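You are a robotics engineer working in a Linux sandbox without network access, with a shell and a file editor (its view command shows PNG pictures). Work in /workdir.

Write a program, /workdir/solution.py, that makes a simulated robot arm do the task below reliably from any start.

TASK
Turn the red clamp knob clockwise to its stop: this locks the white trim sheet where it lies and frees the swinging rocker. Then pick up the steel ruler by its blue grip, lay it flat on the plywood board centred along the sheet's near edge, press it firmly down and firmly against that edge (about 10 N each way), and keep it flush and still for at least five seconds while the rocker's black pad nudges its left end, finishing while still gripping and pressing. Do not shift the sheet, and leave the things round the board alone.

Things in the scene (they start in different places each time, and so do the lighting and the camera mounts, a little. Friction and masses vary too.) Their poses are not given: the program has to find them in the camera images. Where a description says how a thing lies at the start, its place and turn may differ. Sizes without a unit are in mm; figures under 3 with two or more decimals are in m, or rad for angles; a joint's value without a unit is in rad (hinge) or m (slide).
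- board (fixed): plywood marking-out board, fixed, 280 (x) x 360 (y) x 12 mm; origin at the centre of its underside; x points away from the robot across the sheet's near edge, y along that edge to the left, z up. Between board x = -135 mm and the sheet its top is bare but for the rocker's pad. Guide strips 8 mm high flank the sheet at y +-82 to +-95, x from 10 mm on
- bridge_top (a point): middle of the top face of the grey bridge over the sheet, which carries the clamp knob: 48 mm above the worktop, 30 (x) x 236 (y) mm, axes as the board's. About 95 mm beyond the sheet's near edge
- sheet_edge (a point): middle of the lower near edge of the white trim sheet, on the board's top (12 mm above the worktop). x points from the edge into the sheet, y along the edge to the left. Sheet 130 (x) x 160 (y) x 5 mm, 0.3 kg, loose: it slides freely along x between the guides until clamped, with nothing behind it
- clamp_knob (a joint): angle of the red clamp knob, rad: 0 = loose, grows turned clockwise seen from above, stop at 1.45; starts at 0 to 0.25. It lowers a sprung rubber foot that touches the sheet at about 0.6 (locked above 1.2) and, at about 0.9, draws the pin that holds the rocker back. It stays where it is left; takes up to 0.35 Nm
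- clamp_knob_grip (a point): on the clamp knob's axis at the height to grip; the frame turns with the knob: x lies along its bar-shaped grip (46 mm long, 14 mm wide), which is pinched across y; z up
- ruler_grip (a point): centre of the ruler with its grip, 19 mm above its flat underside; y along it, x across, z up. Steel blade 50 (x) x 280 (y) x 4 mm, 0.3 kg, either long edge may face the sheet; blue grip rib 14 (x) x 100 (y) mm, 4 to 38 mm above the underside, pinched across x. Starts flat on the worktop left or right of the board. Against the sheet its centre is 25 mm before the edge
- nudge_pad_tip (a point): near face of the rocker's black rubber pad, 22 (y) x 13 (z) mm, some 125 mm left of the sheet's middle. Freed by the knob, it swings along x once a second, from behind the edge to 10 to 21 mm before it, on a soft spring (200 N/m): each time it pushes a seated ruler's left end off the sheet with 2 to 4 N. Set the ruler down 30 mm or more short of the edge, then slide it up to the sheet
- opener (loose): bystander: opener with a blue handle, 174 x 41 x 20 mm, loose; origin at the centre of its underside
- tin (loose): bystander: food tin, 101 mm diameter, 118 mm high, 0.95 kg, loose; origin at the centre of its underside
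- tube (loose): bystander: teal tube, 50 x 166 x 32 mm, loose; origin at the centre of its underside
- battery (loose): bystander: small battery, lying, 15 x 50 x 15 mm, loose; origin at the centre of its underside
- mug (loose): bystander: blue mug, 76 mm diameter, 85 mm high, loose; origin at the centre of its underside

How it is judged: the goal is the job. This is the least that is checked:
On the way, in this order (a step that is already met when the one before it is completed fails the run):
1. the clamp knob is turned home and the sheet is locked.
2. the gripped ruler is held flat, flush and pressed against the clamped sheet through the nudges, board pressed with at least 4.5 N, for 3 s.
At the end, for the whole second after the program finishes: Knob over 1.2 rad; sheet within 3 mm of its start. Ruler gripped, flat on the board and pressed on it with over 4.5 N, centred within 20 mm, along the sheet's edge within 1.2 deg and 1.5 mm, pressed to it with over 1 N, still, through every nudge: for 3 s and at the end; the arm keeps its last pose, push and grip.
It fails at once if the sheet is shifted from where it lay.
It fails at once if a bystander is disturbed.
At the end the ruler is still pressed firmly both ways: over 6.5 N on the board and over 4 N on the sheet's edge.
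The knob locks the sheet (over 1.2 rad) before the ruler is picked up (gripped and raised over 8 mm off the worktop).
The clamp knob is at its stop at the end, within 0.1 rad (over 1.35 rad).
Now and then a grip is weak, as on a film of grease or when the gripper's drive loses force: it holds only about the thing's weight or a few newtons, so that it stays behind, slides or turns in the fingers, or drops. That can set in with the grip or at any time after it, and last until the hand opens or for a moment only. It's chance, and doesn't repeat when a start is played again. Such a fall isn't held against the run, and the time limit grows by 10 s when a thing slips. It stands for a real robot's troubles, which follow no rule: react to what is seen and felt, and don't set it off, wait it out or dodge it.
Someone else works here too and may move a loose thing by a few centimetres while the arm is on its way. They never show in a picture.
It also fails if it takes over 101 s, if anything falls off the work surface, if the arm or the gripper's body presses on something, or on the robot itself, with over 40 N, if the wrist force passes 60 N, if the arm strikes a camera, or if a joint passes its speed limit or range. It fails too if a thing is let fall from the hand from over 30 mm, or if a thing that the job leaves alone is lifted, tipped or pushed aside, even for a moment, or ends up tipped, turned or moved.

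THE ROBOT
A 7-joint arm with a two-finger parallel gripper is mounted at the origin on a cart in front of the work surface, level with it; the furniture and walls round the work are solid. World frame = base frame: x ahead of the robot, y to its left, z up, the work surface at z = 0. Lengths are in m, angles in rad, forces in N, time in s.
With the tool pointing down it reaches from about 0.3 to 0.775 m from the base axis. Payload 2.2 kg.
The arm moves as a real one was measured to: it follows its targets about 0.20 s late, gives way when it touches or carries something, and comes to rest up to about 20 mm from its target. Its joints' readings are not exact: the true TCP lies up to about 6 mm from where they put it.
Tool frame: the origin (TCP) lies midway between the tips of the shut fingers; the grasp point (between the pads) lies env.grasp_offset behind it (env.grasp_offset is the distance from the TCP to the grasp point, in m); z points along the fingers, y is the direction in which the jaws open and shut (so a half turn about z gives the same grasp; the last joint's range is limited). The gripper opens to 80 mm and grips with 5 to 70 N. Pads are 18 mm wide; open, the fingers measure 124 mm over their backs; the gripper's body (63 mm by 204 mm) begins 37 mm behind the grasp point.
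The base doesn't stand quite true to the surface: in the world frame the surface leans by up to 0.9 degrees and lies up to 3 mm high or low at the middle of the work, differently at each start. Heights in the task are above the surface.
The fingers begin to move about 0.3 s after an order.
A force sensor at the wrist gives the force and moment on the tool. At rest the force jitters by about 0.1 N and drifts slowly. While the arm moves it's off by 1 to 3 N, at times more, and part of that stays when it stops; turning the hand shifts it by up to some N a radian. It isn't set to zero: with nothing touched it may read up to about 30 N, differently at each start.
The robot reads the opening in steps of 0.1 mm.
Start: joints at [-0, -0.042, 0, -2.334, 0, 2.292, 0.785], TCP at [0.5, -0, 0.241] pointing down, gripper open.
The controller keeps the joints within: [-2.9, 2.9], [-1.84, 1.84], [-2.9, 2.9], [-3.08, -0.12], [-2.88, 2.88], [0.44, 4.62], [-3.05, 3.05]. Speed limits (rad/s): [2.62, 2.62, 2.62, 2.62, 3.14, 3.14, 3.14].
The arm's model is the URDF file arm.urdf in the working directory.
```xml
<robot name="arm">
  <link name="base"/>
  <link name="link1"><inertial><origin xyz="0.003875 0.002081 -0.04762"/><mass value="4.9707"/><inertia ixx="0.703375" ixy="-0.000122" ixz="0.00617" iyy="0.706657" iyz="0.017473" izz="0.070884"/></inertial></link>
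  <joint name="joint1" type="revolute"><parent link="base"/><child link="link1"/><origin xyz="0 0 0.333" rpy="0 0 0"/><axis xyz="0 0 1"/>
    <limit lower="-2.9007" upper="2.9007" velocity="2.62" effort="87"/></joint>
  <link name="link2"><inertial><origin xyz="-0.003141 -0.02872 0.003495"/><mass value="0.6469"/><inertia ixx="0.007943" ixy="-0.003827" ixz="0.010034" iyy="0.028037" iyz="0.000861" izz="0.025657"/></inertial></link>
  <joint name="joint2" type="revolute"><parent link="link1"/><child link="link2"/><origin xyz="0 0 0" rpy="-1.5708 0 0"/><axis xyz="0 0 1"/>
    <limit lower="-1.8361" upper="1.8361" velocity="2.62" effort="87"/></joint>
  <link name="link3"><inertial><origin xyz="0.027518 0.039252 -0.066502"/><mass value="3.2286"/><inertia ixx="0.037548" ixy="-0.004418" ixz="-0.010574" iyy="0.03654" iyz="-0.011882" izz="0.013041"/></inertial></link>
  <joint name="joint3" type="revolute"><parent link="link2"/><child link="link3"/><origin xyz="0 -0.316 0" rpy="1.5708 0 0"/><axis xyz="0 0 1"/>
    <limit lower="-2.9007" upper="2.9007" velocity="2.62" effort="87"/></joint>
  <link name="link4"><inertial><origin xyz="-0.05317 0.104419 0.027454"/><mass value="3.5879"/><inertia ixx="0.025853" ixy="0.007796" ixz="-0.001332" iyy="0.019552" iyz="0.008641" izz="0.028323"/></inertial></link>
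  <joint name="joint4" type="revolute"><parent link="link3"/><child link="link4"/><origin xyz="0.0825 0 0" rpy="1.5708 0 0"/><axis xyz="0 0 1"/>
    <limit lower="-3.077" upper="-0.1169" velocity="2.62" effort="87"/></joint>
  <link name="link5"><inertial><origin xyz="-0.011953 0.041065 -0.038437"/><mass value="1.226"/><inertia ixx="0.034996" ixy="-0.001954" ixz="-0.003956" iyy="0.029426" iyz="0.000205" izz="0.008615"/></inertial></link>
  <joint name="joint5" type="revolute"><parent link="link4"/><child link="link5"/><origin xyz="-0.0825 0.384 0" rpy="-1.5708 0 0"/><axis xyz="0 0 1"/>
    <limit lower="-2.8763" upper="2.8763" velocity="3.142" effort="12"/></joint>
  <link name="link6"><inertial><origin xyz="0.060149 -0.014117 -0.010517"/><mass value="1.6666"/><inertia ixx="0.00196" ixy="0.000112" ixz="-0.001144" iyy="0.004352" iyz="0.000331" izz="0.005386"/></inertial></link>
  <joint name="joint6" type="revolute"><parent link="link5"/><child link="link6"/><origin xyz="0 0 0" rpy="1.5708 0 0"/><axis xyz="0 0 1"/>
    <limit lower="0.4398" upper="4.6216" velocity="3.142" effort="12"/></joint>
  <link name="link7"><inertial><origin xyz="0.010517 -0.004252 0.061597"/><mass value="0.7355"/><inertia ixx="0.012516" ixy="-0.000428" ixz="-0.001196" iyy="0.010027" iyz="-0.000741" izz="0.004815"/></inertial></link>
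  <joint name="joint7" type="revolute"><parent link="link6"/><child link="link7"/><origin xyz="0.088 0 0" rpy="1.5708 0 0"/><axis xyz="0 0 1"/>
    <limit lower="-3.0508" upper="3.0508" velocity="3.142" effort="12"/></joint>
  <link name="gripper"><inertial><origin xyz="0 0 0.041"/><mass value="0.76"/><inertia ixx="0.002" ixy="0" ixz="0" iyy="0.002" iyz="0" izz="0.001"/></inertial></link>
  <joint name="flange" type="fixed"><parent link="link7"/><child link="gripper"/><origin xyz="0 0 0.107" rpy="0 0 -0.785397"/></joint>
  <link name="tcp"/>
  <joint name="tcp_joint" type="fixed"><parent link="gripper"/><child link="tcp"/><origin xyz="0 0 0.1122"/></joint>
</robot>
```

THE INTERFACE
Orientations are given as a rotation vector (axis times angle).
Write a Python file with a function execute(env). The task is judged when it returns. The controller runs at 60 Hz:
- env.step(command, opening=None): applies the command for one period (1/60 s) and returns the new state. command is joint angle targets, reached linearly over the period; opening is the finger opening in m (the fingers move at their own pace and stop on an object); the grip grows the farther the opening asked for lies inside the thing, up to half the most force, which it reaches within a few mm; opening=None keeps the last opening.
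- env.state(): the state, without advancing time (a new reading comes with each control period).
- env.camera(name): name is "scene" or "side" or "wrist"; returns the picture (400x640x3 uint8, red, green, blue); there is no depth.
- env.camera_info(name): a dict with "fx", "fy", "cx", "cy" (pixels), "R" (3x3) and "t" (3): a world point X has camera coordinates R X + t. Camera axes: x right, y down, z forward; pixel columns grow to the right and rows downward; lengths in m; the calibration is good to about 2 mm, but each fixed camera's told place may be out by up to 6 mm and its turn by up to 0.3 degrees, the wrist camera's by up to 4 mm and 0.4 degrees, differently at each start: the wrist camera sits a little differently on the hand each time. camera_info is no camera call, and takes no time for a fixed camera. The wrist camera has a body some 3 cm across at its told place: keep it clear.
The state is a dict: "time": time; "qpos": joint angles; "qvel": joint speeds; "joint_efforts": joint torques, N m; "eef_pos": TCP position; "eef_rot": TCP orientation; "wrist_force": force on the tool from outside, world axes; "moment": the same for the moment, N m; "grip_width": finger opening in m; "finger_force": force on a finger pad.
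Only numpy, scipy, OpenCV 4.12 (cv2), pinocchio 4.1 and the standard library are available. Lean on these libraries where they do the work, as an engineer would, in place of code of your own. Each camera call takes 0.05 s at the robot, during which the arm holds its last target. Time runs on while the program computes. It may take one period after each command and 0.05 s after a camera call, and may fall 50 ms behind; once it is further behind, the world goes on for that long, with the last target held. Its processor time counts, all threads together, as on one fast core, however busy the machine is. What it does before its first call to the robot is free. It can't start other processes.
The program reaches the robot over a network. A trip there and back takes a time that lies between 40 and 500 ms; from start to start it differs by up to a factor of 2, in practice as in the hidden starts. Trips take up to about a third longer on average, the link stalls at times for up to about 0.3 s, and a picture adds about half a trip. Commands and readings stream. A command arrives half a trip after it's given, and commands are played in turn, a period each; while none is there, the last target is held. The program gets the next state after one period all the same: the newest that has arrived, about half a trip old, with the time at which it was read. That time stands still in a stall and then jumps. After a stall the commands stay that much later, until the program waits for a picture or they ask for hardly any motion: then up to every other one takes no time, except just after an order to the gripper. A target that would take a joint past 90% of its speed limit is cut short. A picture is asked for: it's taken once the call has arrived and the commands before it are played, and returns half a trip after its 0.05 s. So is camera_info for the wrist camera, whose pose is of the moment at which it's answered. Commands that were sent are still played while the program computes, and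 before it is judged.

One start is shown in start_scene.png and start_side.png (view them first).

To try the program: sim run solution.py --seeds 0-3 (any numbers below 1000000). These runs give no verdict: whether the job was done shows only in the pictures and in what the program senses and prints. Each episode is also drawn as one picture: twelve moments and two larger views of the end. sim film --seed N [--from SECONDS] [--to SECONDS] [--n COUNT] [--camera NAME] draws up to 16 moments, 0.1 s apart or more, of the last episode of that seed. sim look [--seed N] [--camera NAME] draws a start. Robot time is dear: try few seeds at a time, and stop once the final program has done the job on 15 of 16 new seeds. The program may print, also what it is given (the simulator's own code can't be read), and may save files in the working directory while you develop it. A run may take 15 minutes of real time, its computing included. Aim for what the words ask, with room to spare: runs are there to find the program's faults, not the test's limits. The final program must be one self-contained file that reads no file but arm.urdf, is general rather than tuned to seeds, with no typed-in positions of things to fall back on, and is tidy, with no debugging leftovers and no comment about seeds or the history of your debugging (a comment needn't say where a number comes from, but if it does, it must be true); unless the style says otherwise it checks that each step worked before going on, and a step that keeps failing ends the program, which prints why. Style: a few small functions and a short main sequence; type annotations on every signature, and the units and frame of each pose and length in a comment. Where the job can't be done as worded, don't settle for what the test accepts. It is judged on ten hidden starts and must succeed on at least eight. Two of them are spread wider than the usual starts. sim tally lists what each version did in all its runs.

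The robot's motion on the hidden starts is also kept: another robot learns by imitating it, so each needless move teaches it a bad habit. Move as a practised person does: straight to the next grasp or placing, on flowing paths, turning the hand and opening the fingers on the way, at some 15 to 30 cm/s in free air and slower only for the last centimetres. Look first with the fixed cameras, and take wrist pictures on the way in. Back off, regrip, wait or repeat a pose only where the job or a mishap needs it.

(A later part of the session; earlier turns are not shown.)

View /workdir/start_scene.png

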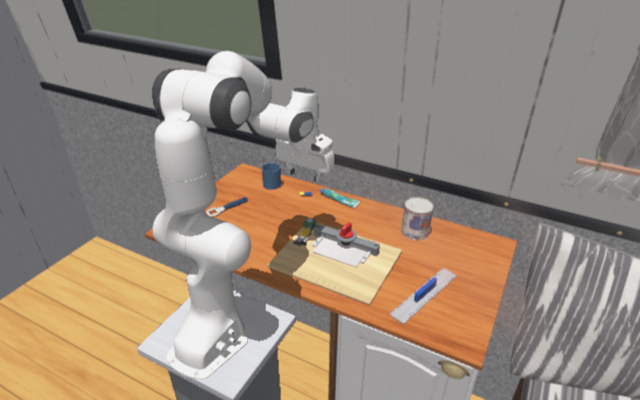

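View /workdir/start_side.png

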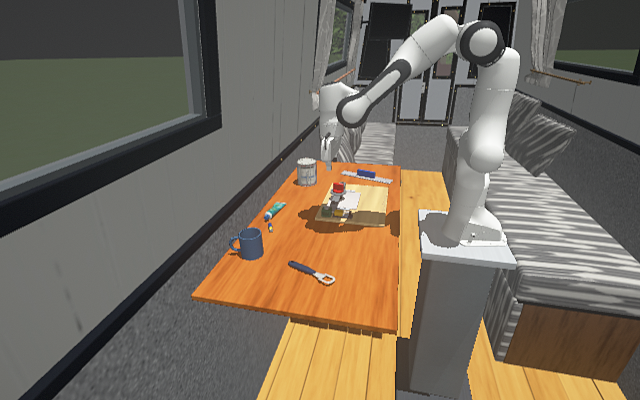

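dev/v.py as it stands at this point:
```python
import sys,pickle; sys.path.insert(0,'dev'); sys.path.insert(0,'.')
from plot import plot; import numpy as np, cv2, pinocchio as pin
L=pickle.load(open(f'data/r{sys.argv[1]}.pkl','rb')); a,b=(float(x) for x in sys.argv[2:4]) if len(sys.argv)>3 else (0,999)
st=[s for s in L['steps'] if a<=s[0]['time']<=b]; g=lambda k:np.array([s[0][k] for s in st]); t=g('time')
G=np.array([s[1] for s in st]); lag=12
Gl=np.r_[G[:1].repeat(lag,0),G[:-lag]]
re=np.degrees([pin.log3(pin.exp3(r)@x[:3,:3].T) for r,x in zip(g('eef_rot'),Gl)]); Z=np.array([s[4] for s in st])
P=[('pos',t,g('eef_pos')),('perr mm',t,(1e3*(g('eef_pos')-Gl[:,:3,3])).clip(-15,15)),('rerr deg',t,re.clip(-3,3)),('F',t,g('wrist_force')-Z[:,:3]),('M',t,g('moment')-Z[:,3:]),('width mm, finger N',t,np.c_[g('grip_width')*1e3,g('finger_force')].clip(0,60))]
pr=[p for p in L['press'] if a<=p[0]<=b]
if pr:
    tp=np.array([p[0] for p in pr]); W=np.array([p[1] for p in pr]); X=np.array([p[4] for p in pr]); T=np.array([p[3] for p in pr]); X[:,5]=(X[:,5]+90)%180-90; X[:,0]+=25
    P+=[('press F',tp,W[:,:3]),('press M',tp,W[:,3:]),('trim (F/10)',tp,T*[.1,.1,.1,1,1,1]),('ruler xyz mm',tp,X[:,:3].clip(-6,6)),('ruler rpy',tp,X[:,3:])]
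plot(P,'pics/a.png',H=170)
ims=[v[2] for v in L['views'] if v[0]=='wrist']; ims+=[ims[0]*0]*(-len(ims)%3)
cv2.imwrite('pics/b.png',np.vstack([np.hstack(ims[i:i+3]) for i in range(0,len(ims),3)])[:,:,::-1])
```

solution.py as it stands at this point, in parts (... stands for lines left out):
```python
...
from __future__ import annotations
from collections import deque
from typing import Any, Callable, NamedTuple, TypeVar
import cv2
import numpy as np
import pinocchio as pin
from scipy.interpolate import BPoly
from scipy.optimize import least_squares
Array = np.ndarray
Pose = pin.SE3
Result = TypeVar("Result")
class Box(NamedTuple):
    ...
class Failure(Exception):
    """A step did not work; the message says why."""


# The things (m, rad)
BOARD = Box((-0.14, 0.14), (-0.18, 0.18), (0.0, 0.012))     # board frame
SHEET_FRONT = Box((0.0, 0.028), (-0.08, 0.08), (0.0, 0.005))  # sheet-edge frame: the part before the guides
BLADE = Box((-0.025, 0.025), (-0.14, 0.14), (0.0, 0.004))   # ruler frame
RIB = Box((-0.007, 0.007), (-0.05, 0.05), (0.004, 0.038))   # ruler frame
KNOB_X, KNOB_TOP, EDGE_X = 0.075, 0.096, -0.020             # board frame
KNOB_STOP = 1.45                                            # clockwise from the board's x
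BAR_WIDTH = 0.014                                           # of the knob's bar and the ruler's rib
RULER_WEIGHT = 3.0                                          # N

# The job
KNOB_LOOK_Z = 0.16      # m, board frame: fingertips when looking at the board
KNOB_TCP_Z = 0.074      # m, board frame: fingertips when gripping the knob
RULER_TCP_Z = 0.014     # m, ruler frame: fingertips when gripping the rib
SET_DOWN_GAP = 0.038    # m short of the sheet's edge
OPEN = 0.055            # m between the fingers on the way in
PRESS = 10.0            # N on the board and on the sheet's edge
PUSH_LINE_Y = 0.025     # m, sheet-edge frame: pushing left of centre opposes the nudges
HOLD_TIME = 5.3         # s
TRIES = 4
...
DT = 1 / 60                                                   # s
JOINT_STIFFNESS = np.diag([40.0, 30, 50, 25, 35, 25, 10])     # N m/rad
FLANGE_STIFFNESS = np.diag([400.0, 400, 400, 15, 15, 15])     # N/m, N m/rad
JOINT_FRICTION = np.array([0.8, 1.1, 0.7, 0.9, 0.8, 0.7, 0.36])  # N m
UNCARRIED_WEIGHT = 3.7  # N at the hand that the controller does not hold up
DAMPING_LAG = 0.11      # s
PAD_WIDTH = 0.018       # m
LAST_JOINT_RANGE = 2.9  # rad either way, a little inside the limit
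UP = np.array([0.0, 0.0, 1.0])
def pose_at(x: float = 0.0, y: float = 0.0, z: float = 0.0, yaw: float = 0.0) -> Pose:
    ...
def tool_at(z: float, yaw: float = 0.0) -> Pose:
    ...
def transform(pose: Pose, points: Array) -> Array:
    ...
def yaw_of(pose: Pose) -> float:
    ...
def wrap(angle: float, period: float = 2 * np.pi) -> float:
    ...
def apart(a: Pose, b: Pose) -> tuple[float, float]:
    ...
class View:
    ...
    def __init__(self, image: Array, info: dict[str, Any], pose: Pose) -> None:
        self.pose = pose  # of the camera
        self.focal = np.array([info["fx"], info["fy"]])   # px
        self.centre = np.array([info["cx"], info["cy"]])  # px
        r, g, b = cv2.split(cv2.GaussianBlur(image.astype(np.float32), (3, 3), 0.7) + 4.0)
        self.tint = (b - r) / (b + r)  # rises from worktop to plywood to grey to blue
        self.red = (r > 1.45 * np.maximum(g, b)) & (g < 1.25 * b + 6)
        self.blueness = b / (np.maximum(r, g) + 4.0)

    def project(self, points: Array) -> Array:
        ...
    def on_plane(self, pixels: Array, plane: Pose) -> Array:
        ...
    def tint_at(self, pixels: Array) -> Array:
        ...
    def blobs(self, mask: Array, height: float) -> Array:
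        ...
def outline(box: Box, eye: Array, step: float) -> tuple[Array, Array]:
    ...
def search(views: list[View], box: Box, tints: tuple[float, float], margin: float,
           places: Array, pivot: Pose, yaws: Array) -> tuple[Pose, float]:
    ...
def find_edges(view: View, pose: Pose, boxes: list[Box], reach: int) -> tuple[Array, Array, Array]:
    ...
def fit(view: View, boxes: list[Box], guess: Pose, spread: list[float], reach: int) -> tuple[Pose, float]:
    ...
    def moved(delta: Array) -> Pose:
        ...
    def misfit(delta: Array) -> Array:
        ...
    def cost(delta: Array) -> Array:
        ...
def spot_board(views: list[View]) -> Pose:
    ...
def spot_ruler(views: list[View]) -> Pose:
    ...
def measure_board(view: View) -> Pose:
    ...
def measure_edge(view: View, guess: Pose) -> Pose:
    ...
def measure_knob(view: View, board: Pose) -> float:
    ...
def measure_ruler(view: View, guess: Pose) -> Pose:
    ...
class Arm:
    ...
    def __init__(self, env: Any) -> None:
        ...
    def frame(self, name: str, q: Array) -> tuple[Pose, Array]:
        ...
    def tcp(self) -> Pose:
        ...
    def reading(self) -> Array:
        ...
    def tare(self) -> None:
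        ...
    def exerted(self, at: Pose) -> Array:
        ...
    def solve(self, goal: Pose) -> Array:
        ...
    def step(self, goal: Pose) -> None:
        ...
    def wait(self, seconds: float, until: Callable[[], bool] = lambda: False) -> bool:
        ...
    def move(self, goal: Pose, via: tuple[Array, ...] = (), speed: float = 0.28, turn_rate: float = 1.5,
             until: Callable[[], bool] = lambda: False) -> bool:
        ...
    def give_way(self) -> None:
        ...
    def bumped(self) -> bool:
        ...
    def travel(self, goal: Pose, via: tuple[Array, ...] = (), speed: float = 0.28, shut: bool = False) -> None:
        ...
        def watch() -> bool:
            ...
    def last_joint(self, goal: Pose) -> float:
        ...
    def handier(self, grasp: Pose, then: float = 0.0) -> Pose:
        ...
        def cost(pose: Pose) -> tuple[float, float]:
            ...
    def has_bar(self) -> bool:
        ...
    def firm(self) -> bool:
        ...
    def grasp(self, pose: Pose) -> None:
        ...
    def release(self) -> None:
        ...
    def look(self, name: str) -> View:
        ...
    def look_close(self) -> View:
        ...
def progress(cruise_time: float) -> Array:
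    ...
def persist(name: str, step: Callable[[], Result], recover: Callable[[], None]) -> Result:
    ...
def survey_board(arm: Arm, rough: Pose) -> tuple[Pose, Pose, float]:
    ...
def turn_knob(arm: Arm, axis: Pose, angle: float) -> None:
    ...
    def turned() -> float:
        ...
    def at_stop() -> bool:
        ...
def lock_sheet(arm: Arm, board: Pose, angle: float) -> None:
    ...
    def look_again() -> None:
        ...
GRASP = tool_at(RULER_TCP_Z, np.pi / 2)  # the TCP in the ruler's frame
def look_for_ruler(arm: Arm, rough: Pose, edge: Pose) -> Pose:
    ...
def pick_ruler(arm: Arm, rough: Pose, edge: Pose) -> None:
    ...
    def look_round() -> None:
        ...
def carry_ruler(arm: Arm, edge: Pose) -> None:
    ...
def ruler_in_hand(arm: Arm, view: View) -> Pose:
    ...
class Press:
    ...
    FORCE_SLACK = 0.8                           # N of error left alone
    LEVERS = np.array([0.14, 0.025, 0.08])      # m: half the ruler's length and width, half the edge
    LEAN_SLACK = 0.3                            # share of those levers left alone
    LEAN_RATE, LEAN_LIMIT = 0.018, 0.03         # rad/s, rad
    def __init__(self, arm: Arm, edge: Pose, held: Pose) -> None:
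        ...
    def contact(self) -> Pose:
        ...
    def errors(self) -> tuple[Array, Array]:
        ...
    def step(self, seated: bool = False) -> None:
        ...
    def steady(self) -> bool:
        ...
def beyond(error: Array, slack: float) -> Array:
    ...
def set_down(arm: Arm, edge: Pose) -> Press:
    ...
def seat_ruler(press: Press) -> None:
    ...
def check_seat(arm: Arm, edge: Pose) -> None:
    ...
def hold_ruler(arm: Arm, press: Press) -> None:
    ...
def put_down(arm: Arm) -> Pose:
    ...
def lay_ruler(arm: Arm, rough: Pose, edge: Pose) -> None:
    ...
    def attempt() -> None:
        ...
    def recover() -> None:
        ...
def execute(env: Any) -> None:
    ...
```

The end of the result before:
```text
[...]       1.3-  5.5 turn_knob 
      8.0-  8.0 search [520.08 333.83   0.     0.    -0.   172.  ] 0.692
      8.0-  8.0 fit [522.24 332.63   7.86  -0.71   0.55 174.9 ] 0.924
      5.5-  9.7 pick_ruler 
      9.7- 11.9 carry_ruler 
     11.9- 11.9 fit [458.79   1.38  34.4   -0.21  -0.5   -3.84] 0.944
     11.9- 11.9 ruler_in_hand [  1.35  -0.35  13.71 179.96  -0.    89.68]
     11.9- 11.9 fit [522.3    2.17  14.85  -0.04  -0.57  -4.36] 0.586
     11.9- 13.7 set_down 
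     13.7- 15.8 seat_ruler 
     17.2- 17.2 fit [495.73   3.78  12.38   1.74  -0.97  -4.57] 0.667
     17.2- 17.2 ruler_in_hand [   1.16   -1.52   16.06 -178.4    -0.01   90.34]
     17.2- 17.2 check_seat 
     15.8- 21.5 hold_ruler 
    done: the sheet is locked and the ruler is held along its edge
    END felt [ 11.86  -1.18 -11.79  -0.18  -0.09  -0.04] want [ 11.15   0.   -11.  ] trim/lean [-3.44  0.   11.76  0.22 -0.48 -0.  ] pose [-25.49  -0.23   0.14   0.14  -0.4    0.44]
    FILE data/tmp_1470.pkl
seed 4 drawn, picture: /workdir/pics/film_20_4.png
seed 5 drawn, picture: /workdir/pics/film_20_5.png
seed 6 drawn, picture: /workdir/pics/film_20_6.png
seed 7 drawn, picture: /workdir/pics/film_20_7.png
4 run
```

```bash
cd /workdir; cat > dev/ov.py <<'E'
import sys,pickle; sys.path.insert(0,'.')
from solution import *
import solution as S
np.set_printoptions(precision=2,suppress=True,linewidth=160)
def show(p): return np.r_[p.translation*1e3,np.degrees(pin.rpy.matrixToRpy(p.rotation))]
def views(seed):
    L=pickle.load(open(f'data/r{seed}.pkl','rb')); out=[]
    for v in L['views']:
        if v[0]!='wrist': continue
        a=object.__new__(Arm); a.state=v[5]; a.lens=v[4]; a.mount=a.tcp().inverse()*Pose(v[3])
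        class E:
            def camera(s,n): return v[2]
            def state(s): return v[5]
        a.env=E(); out.append((a,a.look_close(),v[2]))
    return out
def draw(im,view,pose,boxes,k=2):
    im=cv2.resize(im,None,fx=k,fy=k,interpolation=cv2.INTER_CUBIC); p,e,o=find_edges(view,pose,boxes,4); px=view.project(transform(pose,p))
    for a,b in zip(px,e):
        cv2.circle(im,tuple(((a+.5)*k).astype(int)),2,(0,255,0),-1)
        if np.isfinite(b[0]): cv2.line(im,tuple(((a+.5)*k).astype(int)),tuple(((a+10*(b-a)+.5)*k).astype(int)),(255,0,0),1)
    return im
if __name__=='__main__':
    T=[]
    for seed in (4,5):
        row=[]
        for i,(a,v,im) in enumerate(views(seed)[1:4]):
            r=measure_ruler(v,spot_ruler([v]) if i==0 else a.tcp()*GRASP.inverse()); row.append(draw(im,v,r,[BLADE,RIB])[:,260:900])
        T.append(np.hstack(row))
    cv2.imwrite('pics/a.png',np.vstack(T)[:,:,::-1])
E
python dev/ov.py
```

View /workdir/pics/a.png

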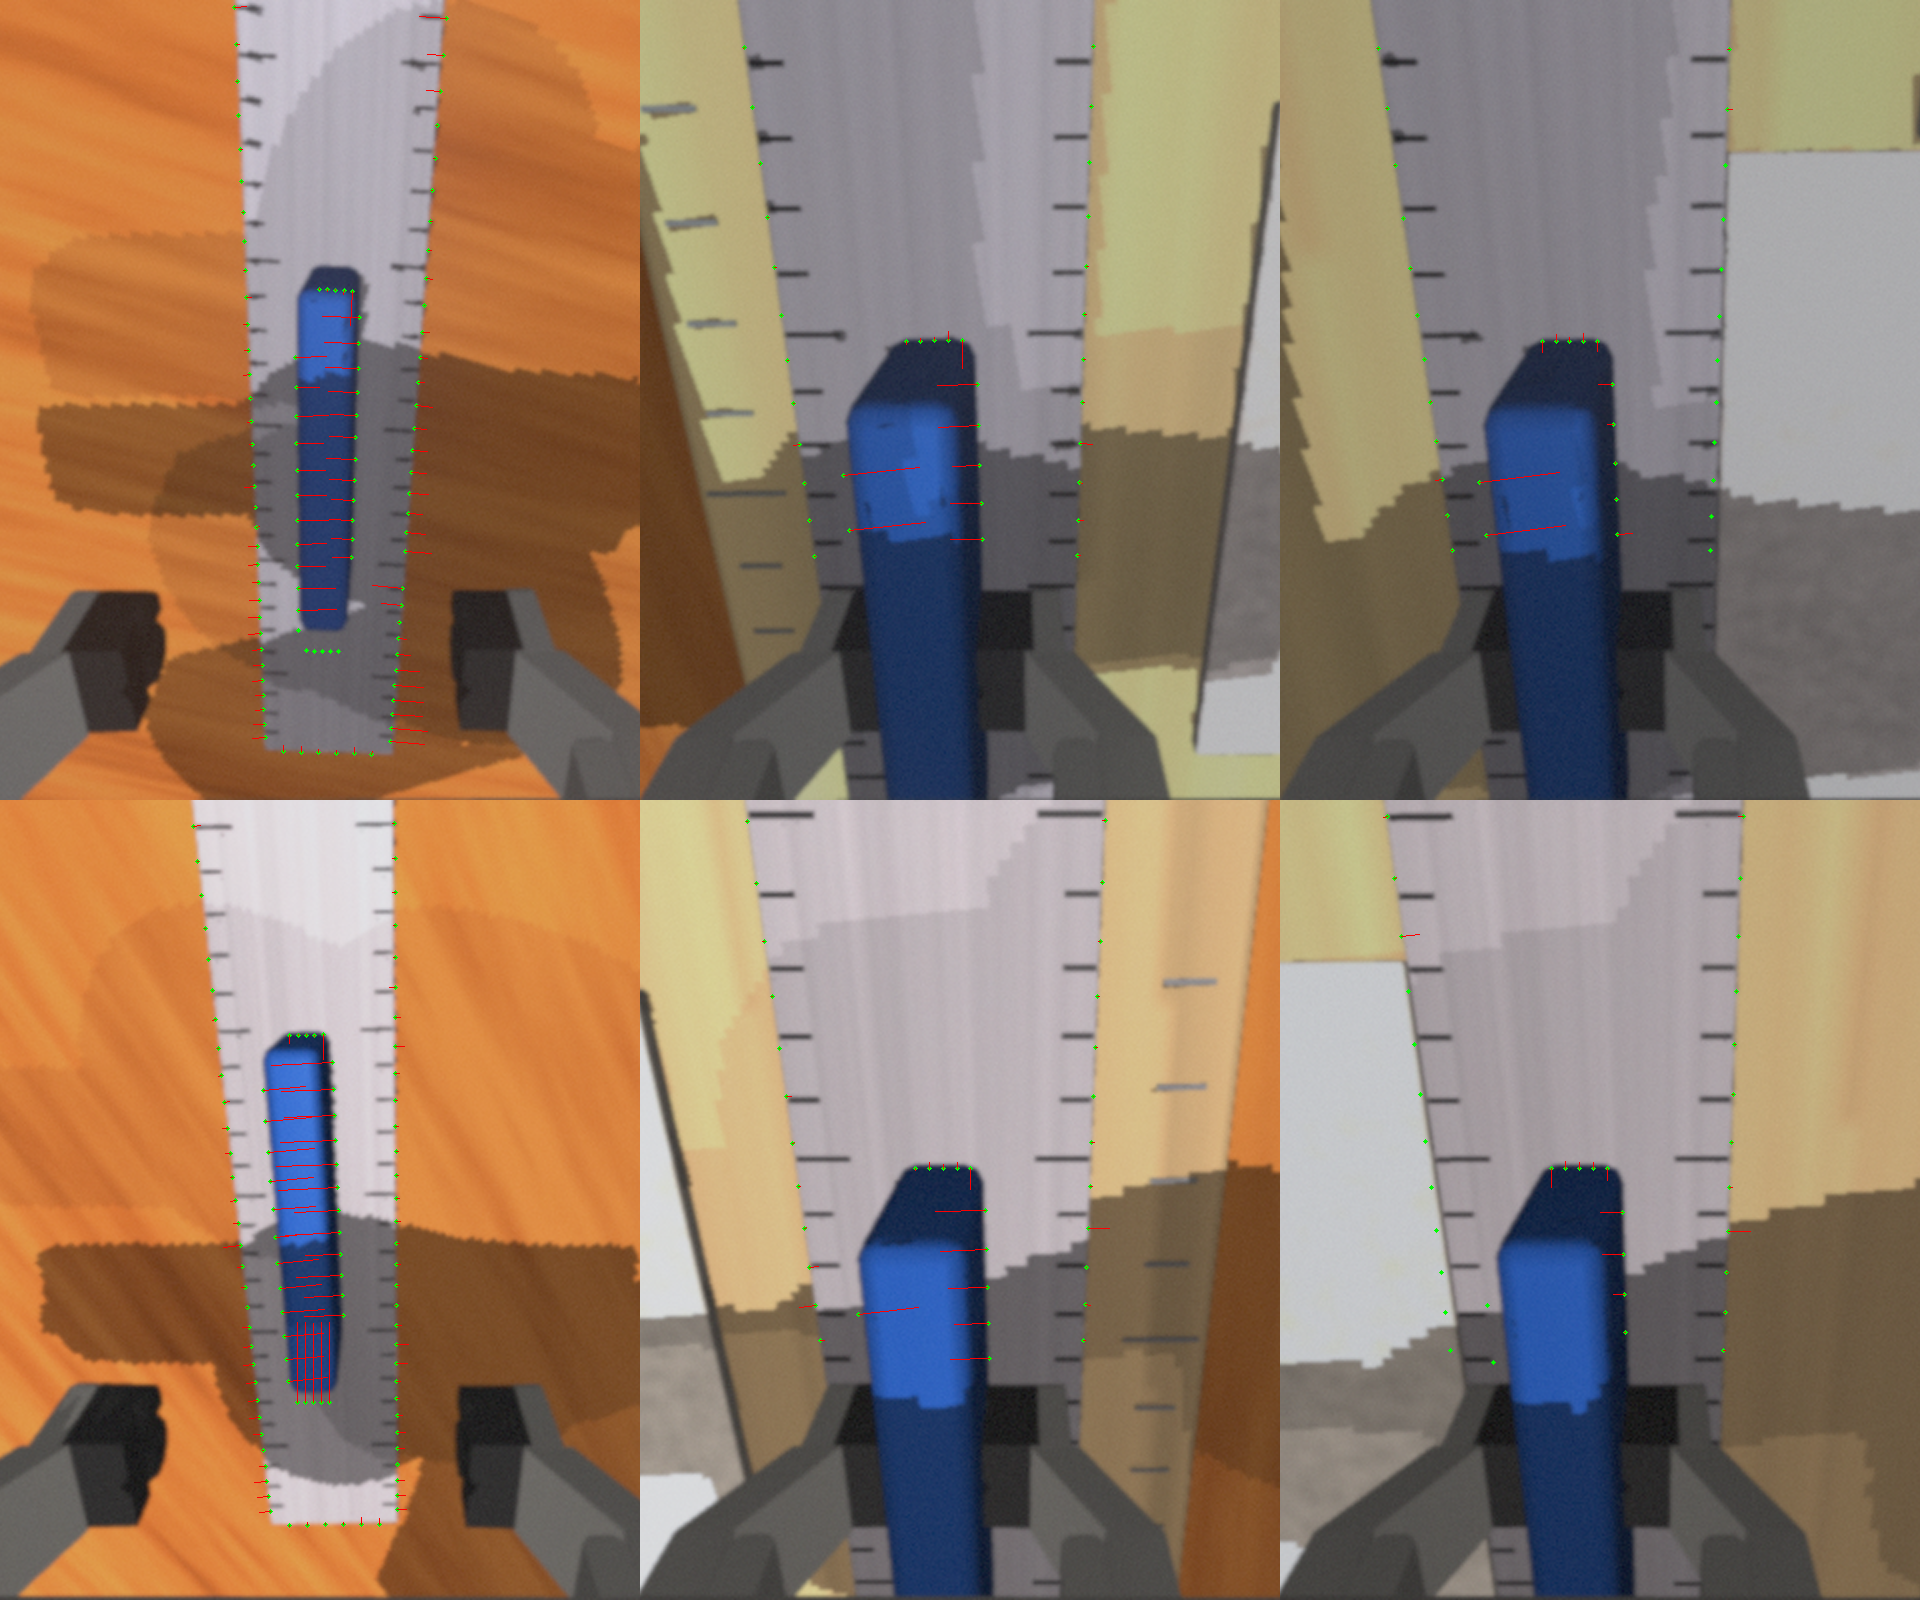

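```bash
cd /workdir; python - <<'E'
s=open('solution.py').read()
def rep(a,b):
    global s
    assert s.count(a)==1,a
    s=s.replace(a,b)
rep("self.tint = (b - r) / (b + r)  #","self.tint = np.minimum((b - r) / (b + r), 0.2)  #")
rep("(0.004, 0.038))   # ruler frame","(0.004, 0.0355))  # ruler frame, up to where its top is rounded")
open('solution.py','w').write(s)
E
cat > dev/t3.py <<'E'
import sys; sys.path.insert(0,'dev')
from ov import *
for seed in map(int,sys.argv[1:]):
    vs=views(seed); b=measure_board(vs[0][1])
    for a,v,im in vs[1:]:
        if a.state['grip_width']>0.03:
            r=spot_ruler([v]); g=Pose(b.rotation,r.translation)*pose_at(yaw=yaw_of(r)-yaw_of(b)); m=measure_ruler(v,g); print(seed,'table',show(g.inverse()*m),(b.inverse()*m).translation[2]*1e3)
        else:
            g=a.tcp()*GRASP.inverse(); print(seed,'hand ',show(g.inverse()*measure_ruler(v,g)),a.tcp().translation[2].round(3))
E
python dev/t3.py 2 4 5 6 7; python dev/v.py 6
```

View /workdir/pics/a.png

```text
2 table [  1.25 -15.68  -3.52   0.49   0.     0.15] -2.0105361922100955
2 hand  [ 1.58 -1.33 -0.44  0.27  0.   -0.19] 0.041
2 hand  [ 1.44 -0.84  3.2  -1.63 -0.    0.01] 0.024
4 table [-0.86  3.39  0.52 -0.86 -0.01 -2.52] 4.852370380838794
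4 hand  [ 0.72  2.24  1.86 -1.87 -0.    0.21] 0.047
4 hand  [ 0.05  2.18  0.26 -0.41 -0.    0.19] 0.025
5 table [ 0.42 -5.85 -6.34  0.78 -0.    0.71] -2.7428939516554296
5 hand  [ 1.85 -2.14  1.29 -0.89 -0.    0.04] 0.044
5 hand  [ 1.88 -2.01  2.96 -2.17 -0.01  0.21] 0.023
5 table [ -1.28 -13.44  13.19   0.11   0.    -1.06] 16.54909150766701
5 hand  [ 1.77 -2.08 -0.04 -0.42 -0.   -0.17] 0.047
5 hand  [ 1.86 -2.02  1.64 -1.89 -0.01  0.1 ] 0.025
5 hand  [ 1.8  -2.04  1.32 -1.63 -0.    0.05] 0.025
6 table [ 2.37 -0.79  6.98  0.82  0.   -0.93] 1.243313309374142
6 hand  [ 2.09 -1.27  0.01 -0.53 -0.    0.06] 0.052
6 hand  [ 2.18 -1.22  1.06 -1.21  0.    0.27] 0.033
6 hand  [ 2.16 -1.25  0.79 -1.03  0.    0.32] 0.033
7 table [-2.43 -0.62  8.18 -0.68 -0.    2.9 ] 7.139096821580886
7 hand  [-0.35  1.79  0.44 -0.15 -0.    0.32] 0.048
7 hand  [-0.77  1.75 -0.21  0.39  0.    0.14] 0.028
```

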